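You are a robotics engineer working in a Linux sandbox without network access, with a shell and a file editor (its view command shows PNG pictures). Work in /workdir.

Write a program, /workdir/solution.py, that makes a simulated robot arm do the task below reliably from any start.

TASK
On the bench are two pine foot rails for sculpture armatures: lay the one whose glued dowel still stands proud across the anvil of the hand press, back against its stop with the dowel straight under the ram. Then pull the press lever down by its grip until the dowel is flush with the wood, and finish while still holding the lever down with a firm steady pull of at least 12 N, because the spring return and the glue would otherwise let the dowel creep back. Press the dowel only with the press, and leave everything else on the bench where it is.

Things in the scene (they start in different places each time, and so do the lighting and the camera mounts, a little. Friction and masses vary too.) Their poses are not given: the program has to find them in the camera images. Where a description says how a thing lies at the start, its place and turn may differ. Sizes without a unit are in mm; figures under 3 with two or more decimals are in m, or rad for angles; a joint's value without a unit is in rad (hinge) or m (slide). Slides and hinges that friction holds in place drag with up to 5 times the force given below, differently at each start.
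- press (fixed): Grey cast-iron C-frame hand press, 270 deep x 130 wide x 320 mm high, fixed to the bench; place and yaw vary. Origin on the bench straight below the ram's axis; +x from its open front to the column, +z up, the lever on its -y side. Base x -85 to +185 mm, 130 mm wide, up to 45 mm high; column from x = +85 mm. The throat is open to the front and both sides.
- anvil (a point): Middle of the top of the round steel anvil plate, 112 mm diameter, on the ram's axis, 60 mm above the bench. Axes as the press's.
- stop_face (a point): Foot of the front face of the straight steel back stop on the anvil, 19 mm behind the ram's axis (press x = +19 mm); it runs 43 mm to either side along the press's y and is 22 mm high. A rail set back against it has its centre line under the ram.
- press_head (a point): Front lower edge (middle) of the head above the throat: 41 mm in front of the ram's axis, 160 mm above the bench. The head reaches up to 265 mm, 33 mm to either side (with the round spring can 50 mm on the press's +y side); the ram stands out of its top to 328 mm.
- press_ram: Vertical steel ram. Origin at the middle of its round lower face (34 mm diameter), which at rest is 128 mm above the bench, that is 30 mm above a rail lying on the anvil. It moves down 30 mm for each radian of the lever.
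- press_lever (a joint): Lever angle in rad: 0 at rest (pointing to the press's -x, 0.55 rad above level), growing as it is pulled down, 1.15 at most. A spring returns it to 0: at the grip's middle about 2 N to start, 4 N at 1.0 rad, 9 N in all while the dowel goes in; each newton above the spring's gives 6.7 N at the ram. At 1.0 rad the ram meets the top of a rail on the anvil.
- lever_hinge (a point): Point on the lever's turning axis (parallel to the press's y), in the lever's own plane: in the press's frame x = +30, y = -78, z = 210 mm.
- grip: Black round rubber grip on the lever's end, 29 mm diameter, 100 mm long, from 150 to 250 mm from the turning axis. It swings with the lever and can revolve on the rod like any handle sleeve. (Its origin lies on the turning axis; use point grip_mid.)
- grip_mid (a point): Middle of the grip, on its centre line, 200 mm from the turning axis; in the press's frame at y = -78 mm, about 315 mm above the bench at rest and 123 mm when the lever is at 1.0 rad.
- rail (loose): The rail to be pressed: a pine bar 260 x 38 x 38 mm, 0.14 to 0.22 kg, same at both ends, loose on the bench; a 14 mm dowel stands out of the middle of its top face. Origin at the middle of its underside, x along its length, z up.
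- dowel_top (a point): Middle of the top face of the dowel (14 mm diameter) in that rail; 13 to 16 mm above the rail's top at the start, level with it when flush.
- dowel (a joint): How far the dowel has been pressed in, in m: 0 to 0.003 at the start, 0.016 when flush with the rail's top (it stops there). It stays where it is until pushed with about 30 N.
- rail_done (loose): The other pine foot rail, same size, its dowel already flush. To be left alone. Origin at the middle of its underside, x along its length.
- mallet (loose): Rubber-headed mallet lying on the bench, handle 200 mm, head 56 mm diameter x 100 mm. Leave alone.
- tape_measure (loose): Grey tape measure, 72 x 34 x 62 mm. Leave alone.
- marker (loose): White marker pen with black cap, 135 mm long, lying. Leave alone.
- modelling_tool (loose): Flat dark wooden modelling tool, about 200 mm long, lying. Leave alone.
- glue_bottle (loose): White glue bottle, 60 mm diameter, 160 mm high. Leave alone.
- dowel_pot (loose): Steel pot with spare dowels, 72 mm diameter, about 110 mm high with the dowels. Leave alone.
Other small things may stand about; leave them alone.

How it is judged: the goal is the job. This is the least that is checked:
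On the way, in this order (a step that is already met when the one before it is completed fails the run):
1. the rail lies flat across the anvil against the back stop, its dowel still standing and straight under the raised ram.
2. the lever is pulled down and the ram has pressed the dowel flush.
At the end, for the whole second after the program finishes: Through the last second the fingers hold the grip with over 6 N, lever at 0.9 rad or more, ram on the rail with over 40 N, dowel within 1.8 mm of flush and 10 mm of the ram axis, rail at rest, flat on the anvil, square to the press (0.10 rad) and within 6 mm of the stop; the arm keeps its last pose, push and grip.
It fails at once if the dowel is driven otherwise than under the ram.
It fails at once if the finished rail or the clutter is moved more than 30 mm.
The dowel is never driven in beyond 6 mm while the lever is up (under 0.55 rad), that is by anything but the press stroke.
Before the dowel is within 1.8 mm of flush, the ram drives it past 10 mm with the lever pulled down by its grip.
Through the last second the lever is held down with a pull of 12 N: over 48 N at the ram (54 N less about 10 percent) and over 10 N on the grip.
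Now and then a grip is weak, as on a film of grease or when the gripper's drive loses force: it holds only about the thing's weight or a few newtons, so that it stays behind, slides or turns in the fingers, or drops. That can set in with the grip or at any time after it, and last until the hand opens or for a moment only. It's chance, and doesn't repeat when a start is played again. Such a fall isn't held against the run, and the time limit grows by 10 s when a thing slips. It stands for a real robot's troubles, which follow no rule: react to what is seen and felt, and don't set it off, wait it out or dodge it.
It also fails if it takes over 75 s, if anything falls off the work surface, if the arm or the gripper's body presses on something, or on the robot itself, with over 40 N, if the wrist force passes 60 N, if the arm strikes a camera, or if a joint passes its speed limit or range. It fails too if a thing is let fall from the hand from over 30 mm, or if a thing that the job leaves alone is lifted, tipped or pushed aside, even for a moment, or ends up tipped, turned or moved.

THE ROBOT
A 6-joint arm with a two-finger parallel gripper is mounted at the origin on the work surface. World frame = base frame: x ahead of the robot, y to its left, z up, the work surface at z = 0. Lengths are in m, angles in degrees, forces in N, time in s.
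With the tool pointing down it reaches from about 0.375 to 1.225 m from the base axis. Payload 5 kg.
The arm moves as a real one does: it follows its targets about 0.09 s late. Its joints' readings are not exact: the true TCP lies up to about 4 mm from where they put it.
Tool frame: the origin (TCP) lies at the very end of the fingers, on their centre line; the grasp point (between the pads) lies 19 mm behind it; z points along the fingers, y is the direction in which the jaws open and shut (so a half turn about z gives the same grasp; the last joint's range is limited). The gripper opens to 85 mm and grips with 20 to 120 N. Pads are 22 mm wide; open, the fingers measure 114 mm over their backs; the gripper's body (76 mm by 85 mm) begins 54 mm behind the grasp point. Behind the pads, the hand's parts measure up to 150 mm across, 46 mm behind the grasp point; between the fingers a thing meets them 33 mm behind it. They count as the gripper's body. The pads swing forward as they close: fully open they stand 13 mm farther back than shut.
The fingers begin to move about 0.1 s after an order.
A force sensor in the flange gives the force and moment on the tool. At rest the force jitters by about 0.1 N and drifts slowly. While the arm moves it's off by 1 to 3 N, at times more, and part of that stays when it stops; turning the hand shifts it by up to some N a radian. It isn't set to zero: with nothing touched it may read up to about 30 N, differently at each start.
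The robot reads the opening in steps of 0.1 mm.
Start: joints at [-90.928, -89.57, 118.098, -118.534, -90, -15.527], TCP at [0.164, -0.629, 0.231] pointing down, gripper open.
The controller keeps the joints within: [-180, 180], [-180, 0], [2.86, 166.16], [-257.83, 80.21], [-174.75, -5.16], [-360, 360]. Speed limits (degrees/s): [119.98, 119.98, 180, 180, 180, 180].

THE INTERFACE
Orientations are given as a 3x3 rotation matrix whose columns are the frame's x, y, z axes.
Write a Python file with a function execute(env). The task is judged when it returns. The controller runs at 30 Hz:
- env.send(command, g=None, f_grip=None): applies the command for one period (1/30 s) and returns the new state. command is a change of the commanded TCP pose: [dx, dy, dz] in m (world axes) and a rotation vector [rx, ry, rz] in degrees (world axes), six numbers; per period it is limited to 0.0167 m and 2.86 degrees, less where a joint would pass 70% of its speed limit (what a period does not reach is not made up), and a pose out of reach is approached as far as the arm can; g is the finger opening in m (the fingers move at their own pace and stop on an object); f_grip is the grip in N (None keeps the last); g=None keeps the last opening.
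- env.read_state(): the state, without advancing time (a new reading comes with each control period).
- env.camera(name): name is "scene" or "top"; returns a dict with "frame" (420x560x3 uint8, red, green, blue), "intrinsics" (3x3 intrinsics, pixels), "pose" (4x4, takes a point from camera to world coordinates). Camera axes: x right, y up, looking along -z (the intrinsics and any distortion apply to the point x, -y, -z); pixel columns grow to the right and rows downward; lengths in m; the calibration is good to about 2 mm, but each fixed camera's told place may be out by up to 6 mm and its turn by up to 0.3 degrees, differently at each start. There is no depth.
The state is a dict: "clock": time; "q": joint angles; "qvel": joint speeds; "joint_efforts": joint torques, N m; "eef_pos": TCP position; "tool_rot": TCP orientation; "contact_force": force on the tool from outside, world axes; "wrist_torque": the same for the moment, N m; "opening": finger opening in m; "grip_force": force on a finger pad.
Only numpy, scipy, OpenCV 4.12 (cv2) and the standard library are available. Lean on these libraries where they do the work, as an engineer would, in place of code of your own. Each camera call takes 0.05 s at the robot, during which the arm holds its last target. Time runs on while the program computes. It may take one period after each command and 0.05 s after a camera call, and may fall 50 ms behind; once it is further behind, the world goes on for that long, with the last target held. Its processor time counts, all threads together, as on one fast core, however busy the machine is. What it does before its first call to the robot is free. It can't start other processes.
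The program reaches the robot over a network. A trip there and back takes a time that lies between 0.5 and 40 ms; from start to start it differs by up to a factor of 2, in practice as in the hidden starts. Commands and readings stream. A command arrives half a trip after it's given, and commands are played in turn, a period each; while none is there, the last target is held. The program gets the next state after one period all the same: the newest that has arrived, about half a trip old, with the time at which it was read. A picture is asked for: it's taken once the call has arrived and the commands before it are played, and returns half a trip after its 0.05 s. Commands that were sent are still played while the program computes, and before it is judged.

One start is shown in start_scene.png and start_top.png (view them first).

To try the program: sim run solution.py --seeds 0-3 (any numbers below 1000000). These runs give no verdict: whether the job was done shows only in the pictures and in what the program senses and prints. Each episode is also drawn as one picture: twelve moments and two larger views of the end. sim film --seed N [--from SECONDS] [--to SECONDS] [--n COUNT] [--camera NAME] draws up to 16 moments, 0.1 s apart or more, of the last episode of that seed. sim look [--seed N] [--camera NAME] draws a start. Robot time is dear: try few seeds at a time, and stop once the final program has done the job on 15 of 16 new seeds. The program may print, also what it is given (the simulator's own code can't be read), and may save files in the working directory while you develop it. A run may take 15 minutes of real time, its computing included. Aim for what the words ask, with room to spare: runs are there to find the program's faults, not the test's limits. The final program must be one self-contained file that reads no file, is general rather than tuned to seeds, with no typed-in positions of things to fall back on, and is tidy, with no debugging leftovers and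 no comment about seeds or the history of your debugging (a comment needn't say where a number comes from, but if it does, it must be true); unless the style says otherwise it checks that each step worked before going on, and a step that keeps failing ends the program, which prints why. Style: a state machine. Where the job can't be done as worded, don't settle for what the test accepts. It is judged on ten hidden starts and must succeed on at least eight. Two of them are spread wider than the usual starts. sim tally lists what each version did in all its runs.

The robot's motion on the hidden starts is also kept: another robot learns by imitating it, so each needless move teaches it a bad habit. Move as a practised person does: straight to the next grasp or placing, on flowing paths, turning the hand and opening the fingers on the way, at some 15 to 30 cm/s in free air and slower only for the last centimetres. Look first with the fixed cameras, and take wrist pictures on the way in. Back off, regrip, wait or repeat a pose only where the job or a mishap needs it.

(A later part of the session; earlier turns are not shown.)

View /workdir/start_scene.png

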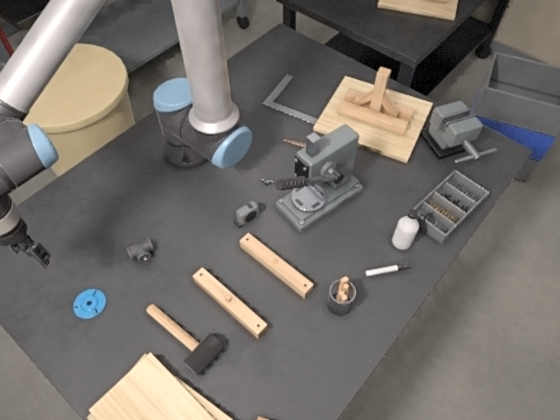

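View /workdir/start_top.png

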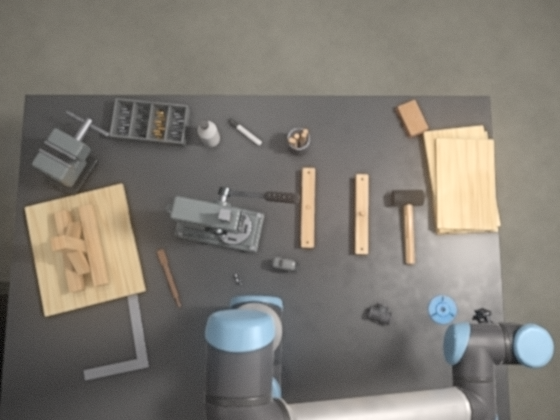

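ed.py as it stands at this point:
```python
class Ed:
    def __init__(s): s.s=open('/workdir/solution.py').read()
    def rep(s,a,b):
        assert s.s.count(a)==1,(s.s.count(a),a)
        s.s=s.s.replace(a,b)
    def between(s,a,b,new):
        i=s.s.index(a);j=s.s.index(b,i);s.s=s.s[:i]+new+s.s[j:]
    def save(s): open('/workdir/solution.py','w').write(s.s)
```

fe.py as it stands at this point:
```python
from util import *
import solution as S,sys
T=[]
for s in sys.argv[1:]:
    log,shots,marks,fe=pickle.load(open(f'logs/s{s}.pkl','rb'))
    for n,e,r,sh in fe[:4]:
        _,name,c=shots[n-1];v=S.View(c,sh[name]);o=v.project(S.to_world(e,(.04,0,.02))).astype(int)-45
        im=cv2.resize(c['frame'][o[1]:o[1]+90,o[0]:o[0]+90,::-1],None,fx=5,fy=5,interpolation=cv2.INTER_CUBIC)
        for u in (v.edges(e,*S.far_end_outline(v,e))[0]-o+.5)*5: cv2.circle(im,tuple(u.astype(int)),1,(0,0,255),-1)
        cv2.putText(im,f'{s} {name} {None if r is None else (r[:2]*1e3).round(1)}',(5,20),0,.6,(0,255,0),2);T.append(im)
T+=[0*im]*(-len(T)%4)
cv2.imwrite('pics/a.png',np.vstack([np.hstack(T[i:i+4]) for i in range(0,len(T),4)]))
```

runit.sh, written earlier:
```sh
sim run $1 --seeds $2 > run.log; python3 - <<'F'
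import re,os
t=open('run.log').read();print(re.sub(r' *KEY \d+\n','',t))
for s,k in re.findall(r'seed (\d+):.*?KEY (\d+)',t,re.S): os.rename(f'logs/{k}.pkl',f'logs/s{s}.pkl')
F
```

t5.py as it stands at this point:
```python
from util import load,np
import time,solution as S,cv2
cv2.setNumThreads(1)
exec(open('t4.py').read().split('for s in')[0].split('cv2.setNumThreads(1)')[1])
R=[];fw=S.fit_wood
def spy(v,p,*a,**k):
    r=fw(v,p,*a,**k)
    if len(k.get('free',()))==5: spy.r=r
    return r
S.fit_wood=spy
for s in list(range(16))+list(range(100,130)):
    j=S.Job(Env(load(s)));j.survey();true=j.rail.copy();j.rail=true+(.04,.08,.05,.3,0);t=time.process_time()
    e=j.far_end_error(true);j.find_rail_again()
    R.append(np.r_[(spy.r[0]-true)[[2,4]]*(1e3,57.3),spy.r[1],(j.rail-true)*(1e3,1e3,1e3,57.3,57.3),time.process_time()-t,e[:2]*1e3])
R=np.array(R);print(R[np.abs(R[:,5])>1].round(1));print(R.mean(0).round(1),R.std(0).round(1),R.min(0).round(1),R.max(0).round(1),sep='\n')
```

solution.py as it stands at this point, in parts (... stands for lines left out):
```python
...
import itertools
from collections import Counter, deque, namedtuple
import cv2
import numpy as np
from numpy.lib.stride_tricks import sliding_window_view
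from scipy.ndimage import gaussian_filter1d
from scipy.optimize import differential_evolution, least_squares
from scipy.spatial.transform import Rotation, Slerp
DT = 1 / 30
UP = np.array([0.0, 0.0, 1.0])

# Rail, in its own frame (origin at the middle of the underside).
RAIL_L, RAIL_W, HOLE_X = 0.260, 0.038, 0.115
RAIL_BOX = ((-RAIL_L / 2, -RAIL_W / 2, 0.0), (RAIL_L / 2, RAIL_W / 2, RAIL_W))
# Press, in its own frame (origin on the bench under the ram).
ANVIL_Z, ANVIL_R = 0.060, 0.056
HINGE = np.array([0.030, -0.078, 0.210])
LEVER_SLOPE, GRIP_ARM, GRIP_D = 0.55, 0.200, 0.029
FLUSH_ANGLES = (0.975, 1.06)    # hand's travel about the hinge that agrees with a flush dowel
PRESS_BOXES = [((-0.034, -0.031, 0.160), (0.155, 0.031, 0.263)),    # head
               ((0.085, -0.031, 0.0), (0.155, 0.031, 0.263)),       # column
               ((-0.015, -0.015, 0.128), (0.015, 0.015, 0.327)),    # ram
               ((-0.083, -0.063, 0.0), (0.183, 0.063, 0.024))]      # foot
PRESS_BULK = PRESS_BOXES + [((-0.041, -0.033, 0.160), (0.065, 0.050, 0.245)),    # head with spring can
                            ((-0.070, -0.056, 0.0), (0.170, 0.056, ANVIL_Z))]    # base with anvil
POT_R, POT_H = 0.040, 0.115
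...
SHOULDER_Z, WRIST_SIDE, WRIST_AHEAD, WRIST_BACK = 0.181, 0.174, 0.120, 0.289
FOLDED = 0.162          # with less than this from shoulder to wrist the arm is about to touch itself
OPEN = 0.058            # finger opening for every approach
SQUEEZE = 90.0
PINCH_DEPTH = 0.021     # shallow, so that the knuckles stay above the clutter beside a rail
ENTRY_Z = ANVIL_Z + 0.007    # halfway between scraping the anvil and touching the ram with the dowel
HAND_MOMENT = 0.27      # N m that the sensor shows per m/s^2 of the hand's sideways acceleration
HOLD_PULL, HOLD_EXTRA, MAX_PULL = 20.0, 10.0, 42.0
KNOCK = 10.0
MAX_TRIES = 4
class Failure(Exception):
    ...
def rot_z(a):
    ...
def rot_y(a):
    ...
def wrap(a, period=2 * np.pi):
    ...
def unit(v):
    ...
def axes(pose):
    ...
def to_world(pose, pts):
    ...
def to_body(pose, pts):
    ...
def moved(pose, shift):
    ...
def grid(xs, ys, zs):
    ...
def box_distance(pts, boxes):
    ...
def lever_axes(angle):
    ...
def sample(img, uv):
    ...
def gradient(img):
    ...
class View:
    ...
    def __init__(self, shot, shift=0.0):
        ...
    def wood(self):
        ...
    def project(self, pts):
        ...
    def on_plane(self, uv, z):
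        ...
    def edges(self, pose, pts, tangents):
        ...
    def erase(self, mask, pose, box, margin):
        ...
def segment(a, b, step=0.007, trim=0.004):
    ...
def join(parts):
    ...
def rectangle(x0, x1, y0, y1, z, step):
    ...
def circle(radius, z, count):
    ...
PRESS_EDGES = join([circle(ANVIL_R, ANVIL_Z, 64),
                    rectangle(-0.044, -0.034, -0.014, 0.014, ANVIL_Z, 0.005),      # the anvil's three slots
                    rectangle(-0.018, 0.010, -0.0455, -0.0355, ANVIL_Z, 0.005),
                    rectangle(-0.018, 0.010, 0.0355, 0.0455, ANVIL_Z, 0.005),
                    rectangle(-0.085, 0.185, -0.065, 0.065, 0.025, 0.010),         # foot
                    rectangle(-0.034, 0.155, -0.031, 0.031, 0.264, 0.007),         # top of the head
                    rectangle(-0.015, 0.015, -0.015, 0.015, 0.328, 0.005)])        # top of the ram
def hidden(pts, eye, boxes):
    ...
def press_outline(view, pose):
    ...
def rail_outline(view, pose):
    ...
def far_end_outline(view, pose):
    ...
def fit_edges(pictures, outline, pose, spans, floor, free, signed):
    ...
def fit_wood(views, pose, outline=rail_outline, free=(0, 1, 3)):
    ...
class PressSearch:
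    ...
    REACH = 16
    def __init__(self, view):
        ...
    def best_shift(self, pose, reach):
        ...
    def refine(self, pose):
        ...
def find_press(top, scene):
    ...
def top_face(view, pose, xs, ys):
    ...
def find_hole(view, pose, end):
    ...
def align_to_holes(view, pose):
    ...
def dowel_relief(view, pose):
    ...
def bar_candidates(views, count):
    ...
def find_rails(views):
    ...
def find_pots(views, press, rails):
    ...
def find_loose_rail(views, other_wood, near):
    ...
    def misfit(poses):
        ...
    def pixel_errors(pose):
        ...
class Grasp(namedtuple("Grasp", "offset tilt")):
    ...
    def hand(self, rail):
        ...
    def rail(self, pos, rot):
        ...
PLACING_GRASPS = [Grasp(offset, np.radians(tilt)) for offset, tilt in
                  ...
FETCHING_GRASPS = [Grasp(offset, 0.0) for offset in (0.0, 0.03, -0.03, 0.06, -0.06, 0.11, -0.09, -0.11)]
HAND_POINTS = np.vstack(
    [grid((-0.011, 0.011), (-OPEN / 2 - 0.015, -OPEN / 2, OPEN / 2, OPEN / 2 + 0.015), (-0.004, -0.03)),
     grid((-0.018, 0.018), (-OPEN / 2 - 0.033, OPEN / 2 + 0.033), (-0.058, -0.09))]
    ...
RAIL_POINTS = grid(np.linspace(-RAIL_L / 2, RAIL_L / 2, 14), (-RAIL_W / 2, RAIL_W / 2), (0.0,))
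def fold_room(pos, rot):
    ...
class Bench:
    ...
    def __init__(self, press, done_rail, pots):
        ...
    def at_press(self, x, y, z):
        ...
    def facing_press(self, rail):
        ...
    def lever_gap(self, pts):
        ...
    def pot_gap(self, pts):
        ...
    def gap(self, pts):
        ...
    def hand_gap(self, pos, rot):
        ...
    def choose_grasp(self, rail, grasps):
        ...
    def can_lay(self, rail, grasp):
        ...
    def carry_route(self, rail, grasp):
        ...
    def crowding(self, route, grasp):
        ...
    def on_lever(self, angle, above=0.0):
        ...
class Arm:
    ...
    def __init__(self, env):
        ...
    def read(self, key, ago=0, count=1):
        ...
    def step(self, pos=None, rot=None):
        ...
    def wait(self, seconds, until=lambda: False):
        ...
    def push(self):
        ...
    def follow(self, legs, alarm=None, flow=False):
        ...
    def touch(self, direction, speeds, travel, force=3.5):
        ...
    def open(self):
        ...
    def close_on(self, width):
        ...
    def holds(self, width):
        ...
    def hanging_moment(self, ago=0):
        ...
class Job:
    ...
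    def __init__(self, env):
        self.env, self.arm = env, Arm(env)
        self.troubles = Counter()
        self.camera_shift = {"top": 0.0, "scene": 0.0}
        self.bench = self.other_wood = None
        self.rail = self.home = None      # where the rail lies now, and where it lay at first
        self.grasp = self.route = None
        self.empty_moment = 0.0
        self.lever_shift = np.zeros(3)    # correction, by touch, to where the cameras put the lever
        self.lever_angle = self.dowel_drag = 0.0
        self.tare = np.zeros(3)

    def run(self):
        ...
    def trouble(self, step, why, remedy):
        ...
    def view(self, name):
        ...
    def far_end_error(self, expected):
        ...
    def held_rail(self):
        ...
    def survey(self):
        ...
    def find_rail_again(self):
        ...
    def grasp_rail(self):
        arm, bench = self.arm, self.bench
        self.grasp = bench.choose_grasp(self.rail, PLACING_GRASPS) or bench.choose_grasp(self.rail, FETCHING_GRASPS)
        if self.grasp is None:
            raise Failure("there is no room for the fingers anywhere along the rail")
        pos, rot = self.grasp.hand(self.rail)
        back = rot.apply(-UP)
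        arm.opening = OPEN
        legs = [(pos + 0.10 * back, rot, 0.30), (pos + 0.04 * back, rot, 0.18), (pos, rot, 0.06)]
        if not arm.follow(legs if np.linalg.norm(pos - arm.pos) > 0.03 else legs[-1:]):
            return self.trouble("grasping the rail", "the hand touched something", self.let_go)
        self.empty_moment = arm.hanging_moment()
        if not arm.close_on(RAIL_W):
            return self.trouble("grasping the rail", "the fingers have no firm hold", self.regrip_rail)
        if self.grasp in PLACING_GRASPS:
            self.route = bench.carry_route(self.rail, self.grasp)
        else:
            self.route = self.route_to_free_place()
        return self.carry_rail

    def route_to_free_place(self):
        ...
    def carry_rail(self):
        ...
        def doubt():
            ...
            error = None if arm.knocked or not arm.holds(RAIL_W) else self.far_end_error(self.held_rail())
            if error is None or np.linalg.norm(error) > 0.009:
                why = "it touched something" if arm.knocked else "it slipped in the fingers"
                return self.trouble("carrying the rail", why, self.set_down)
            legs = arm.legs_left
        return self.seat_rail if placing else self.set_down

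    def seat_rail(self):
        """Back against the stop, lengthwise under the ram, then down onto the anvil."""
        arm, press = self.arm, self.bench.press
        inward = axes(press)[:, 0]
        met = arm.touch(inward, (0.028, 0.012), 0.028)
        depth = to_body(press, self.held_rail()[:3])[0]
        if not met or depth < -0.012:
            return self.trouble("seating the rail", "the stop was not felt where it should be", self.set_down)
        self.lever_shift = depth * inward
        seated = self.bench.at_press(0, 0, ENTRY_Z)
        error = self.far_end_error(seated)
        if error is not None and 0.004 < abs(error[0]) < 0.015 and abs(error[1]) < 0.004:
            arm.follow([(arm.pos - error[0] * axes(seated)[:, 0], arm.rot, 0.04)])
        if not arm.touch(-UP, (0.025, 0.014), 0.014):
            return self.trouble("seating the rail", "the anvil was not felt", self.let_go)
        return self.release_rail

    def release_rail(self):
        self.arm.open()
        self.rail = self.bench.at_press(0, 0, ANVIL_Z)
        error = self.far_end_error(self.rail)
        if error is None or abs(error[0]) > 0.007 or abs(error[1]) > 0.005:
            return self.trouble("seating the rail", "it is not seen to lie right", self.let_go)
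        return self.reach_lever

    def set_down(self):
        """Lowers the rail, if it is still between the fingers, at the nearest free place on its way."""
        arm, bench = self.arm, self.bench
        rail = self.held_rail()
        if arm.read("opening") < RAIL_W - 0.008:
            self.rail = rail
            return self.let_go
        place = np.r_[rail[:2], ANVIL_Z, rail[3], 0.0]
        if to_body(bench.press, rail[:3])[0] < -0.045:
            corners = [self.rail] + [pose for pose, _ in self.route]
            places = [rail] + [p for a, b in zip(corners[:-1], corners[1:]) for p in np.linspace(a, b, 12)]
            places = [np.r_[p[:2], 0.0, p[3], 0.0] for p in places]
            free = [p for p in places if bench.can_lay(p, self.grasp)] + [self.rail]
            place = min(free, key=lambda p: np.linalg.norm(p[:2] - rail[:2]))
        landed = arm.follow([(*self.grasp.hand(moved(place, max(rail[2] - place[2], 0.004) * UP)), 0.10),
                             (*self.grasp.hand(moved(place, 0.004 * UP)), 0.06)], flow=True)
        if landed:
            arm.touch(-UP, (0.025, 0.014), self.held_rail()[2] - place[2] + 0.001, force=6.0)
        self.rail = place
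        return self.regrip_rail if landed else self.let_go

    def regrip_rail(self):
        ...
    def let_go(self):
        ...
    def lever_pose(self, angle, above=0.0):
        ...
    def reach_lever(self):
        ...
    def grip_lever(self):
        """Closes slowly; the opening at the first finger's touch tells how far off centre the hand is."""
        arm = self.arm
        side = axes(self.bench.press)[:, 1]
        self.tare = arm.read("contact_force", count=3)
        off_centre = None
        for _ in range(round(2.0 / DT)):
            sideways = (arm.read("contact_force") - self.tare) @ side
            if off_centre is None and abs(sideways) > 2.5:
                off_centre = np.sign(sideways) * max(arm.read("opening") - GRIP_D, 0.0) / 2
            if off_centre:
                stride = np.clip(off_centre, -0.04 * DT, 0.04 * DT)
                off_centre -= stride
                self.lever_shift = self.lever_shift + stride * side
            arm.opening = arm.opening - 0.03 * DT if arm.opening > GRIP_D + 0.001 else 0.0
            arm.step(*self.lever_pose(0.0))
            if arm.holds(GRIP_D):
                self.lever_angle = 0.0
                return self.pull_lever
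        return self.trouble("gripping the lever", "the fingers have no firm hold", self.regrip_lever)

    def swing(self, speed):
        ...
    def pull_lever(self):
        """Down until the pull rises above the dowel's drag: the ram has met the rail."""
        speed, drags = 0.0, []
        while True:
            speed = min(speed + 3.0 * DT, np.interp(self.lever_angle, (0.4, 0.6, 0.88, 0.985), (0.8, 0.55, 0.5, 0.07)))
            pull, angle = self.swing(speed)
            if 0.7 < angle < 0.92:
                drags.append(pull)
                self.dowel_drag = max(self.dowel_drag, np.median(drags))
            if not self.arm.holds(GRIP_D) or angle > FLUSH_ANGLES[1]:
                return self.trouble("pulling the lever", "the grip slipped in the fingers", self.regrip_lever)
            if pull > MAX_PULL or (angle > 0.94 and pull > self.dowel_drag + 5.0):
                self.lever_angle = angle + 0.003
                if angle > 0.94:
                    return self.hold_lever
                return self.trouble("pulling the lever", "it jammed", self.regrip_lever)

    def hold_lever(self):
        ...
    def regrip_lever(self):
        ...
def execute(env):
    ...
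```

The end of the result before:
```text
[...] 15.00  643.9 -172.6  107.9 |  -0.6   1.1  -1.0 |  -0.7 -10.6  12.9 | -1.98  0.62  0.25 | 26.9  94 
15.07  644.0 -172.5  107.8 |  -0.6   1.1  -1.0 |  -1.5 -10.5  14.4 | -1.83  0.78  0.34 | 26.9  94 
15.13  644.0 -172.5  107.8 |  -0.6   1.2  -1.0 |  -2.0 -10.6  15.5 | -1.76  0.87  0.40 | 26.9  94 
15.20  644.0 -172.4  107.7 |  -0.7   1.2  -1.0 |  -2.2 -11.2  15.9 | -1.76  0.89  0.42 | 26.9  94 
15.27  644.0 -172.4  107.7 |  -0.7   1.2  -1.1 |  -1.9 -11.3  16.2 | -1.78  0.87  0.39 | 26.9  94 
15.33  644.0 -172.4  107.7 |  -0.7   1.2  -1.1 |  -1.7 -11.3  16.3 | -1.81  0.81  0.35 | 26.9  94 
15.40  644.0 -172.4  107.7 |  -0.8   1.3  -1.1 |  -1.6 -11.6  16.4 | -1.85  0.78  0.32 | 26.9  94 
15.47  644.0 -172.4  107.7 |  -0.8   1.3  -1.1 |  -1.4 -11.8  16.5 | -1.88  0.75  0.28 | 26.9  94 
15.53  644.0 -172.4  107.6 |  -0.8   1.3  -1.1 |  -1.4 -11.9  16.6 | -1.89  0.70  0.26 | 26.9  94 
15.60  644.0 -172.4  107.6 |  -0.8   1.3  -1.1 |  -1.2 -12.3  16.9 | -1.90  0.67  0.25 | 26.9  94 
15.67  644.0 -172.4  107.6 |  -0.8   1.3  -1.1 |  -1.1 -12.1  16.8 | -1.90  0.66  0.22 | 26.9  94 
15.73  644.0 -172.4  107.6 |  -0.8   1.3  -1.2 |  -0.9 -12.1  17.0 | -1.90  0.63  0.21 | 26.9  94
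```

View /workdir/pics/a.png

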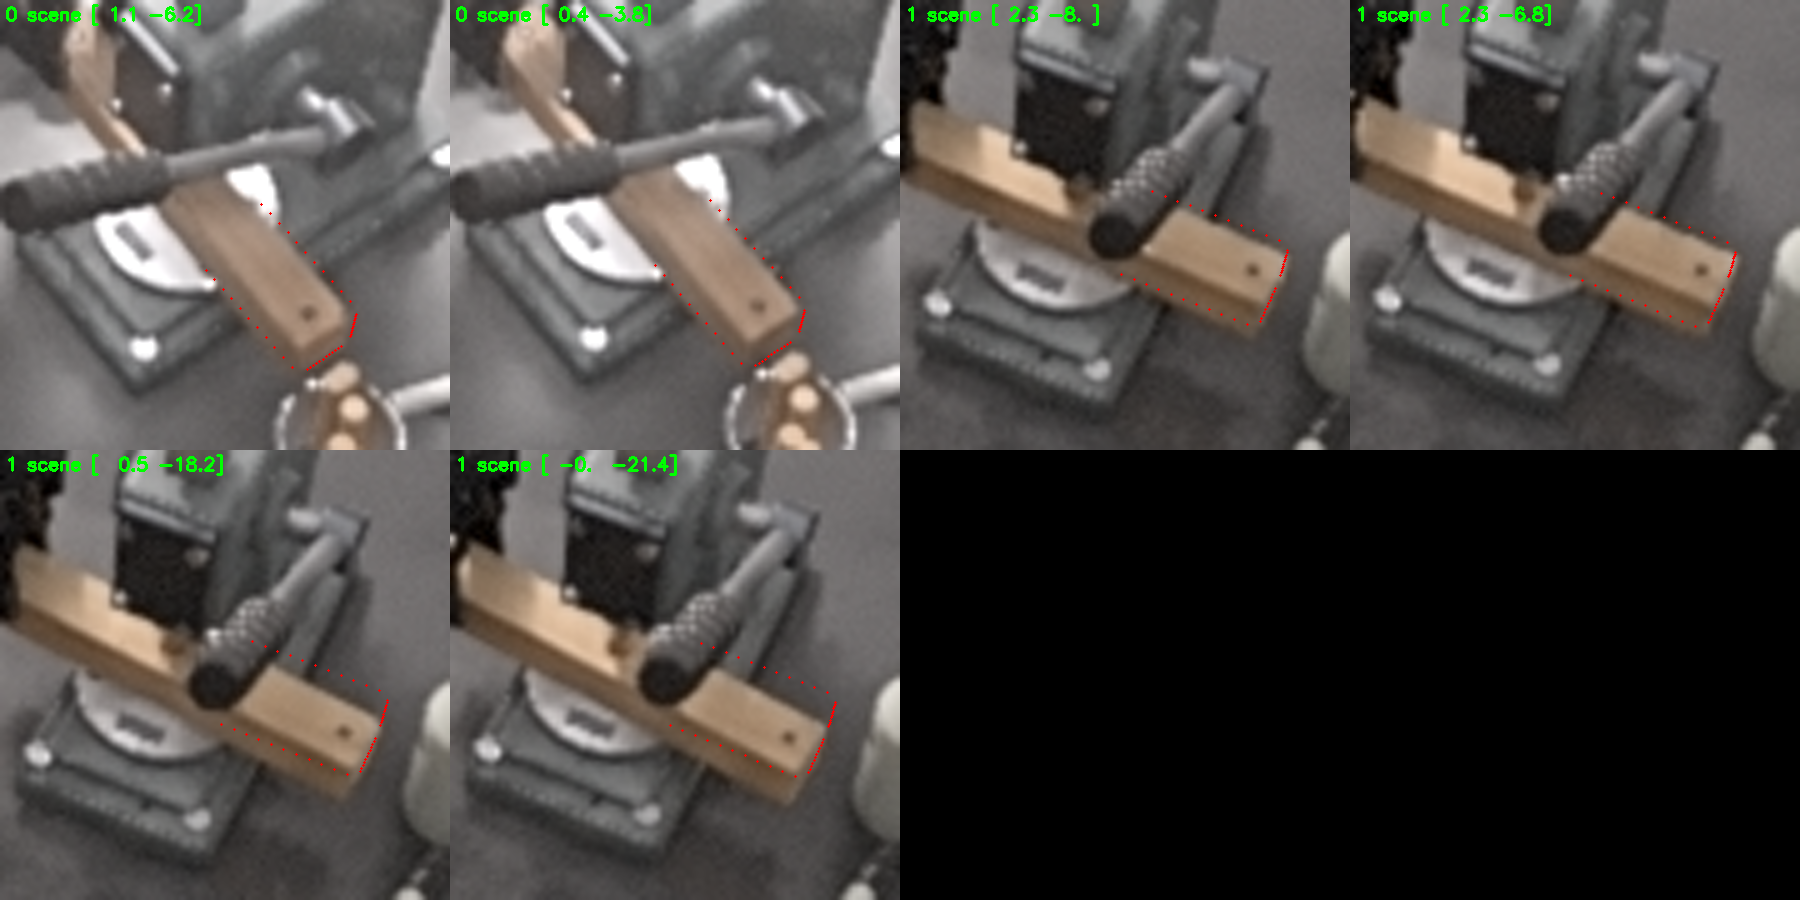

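```bash
cd /workdir; python3 - <<'E'
from ed import Ed
e=Ed()
e.between("    def seat_rail","    def set_down",'''    def seat_rail(self):
        """Back against the stop, then down onto the anvil."""
        arm = self.arm
        met = arm.touch(axes(self.bench.press)[:, 0], (0.028, 0.014), 0.028)
        if not met or to_body(self.bench.press, self.held_rail()[:3])[0] < -0.011:
            return self.trouble("seating the rail", "the stop was not felt where it should be", self.set_down)
        if not arm.touch(-UP, (0.025, 0.014), 0.014):
            self.rail = self.bench.at_press(0, 0, ANVIL_Z)
            return self.trouble("seating the rail", "the anvil was not felt", self.let_go)
        return self.square_rail

    def square_rail(self):
        """The rail may sit askew in the fingers and touch only one end of the stop: turns it about that
        end, and slides it lengthwise under the ram."""
        arm = self.arm
        self.rail = self.bench.at_press(0, 0, ANVIL_Z)
        error = self.far_end_error(self.rail)
        if error is not None and (abs(error[0]) > 0.004 or abs(error[1]) > 0.003):
            pivot_x = np.sign(error[1]) * STOP_HALF
            pivot = to_world(self.rail, (pivot_x, RAIL_W / 2, 0))
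            turn = Rotation.from_rotvec(np.clip(-error[1] / (HOLE_X - pivot_x), -0.06, 0.12) * UP)
            slide = -np.clip(error[0], -0.015, 0.015) * axes(self.rail)[:, 0]
            arm.follow([(pivot + turn.apply(arm.pos - pivot) + slide, turn * arm.rot, 0.04)])
        inward = axes(self.bench.press)[:, 0]
        self.touch_shift = ((arm.pos - self.grasp.hand(self.rail)[0]) @ inward) * inward
        return self.release_rail

    def release_rail(self):
        self.arm.open()
        error = self.far_end_error(self.rail)
        if error is None or abs(error[0]) > 0.0065 or abs(error[1]) > 0.0065:
            return self.trouble("seating the rail", "it is not seen to lie right", self.regrip_rail)
        self.lever_shift = self.touch_shift
        return self.reach_lever

''')
e.rep("ANVIL_Z, ANVIL_R = 0.060, 0.056","ANVIL_Z, ANVIL_R, STOP_HALF = 0.060, 0.056, 0.043")
e.rep('''        self.lever_shift = np.zeros(3)    # correction, by touch, to where the cameras put the lever
''','''        self.touch_shift = np.zeros(3)    # from where the cameras put the stop to where the arm felt it
        self.lever_shift = np.zeros(3)    # the same for the lever
''')
e.rep('''        back = rot.apply(-UP)
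''','''        pos, back = pos + self.touch_shift, rot.apply(-UP)
''')
e.rep("self.lever_angle = angle + 0.003","self.lever_angle = angle + 0.005")
e.rep('''            arm.opening = arm.opening - 0.03 * DT if arm.opening > GRIP_D + 0.001 else 0.0
''','''            closing = 0.08 if arm.opening > GRIP_D + 0.021 else 0.03
            arm.opening = arm.opening - closing * DT if arm.opening > GRIP_D + 0.001 else 0.0
''')
e.save()
E
sed -i 's/R.append(np.r_\[/R.append(np.r_[/; s/e\[:2\]\*1e3\])/e[:2]*1e3,s])/' t5.py; python3 t5.py | head -1;  cat solution.py logwrap.py > dev.py; bash runit.sh dev.py 1-4; python3 fe.py 1 2 3 4
```

View /workdir/pics/a.png

```text
[[-54.5   6.6   0.7 -24.3  14.4 -51.4   0.9   4.1   0.1   1.5  -9.4 122. ]]
seed 1: ran (17.46 s, 0.23 s of it while the program computed)
  peaks (forces smoothed over 0.04 s; joint_speed as a share of its limit): {'wrist_N': 22.52, 'joint_speed': 0.47}
  printed:
    far end [ 2.1 -3.6]
    far end [ 0.8 -2. ]
    Dowel flush: lever held at 1.00 rad with 19 N
    survey 0.0, grasp_rail 0.0, carry_rail 3.4, seat_rail 6.7, square_rail 7.8, release_rail 8.4, reach_lever 8.6, grip_lever 11.6, pull_lever 12.4, hold_lever 14.8
    grasp [0.1  0.14] route z [0.085] shift [-4.7 -1.   0.3] drag 7.0
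seed 2: ran (16.92 s, 0.28 s of it while the program computed)
  peaks (forces smoothed over 0.04 s; joint_speed as a share of its limit): {'wrist_N': 19.49, 'joint_speed': 0.52}
  printed:
    far end [ 1.5 -3.4]
    far end [ 0.7 -1.4]
    Dowel flush: lever held at 0.99 rad with 19 N
    survey 0.0, grasp_rail 0.0, carry_rail 3.7, seat_rail 6.3, square_rail 7.3, release_rail 7.9, reach_lever 8.1, grip_lever 11.1, pull_lever 12.0, hold_lever 14.1
    grasp [0.1  0.14] route z [0.085] shift [-3.3  1.6  0.2] drag 7.9
seed 3: ran (16.97 s, 0.26 s of it while the program computed)
  peaks (forces smoothed over 0.04 s; joint_speed as a share of its limit): {'wrist_N': 23.7, 'joint_speed': 0.5}
  printed:
    far end [-2.4  1.7]
    far end [-2.3  0.8]
    Dowel flush: lever held at 1.01 rad with 19 N
    survey 0.0, grasp_rail 0.0, carry_rail 3.8, seat_rail 6.4, square_rail 8.0, release_rail 8.0, reach_lever 8.3, grip_lever 11.3, pull_lever 12.2, hold_lever 14.7
    grasp [0.1  0.14] route z [0.085] shift [ 4.1 -1.3  0.2] drag 9.5
seed 4: ran (19.42 s, 0.27 s of it while the program computed)
  peaks (forces smoothed over 0.04 s; joint_speed as a share of its limit): {'wrist_N': 23.47, 'joint_speed': 0.47}
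  printed:
    far end [ 5.1 -3.6]
    far end [ 5.9 -6.1]
    far end [ 6.1 -6.2]
    far end [ 5.1 -5.7]
    far end [ 5.1 -5.7]
    far end [ 5.1 -5.3]
    far end [ 1.3 -2.1]
    far end [-0.7 -0.2]
    Dowel flush: lever held at 1.01 rad with 19 N
    survey 0.0, grasp_rail 0.0, carry_rail 3.8, seat_rail 9.5, square_rail 10.6, release_rail 10.6, reach_lever 10.9, grip_lever 13.8, pull_lever 14.7, hold_lever 17.1
    grasp [0.1  0.14] route z [0.085] shift [ 2.1 -8.1  0.2] drag 8.4
seed 1 drawn, picture: /workdir/pics/film_28_1.png
seed 2 drawn, picture: /workdir/pics/film_28_2.png
seed 3 drawn, picture: /workdir/pics/film_28_3.png
seed 4 drawn, picture: /workdir/pics/film_28_4.png
4 run
```

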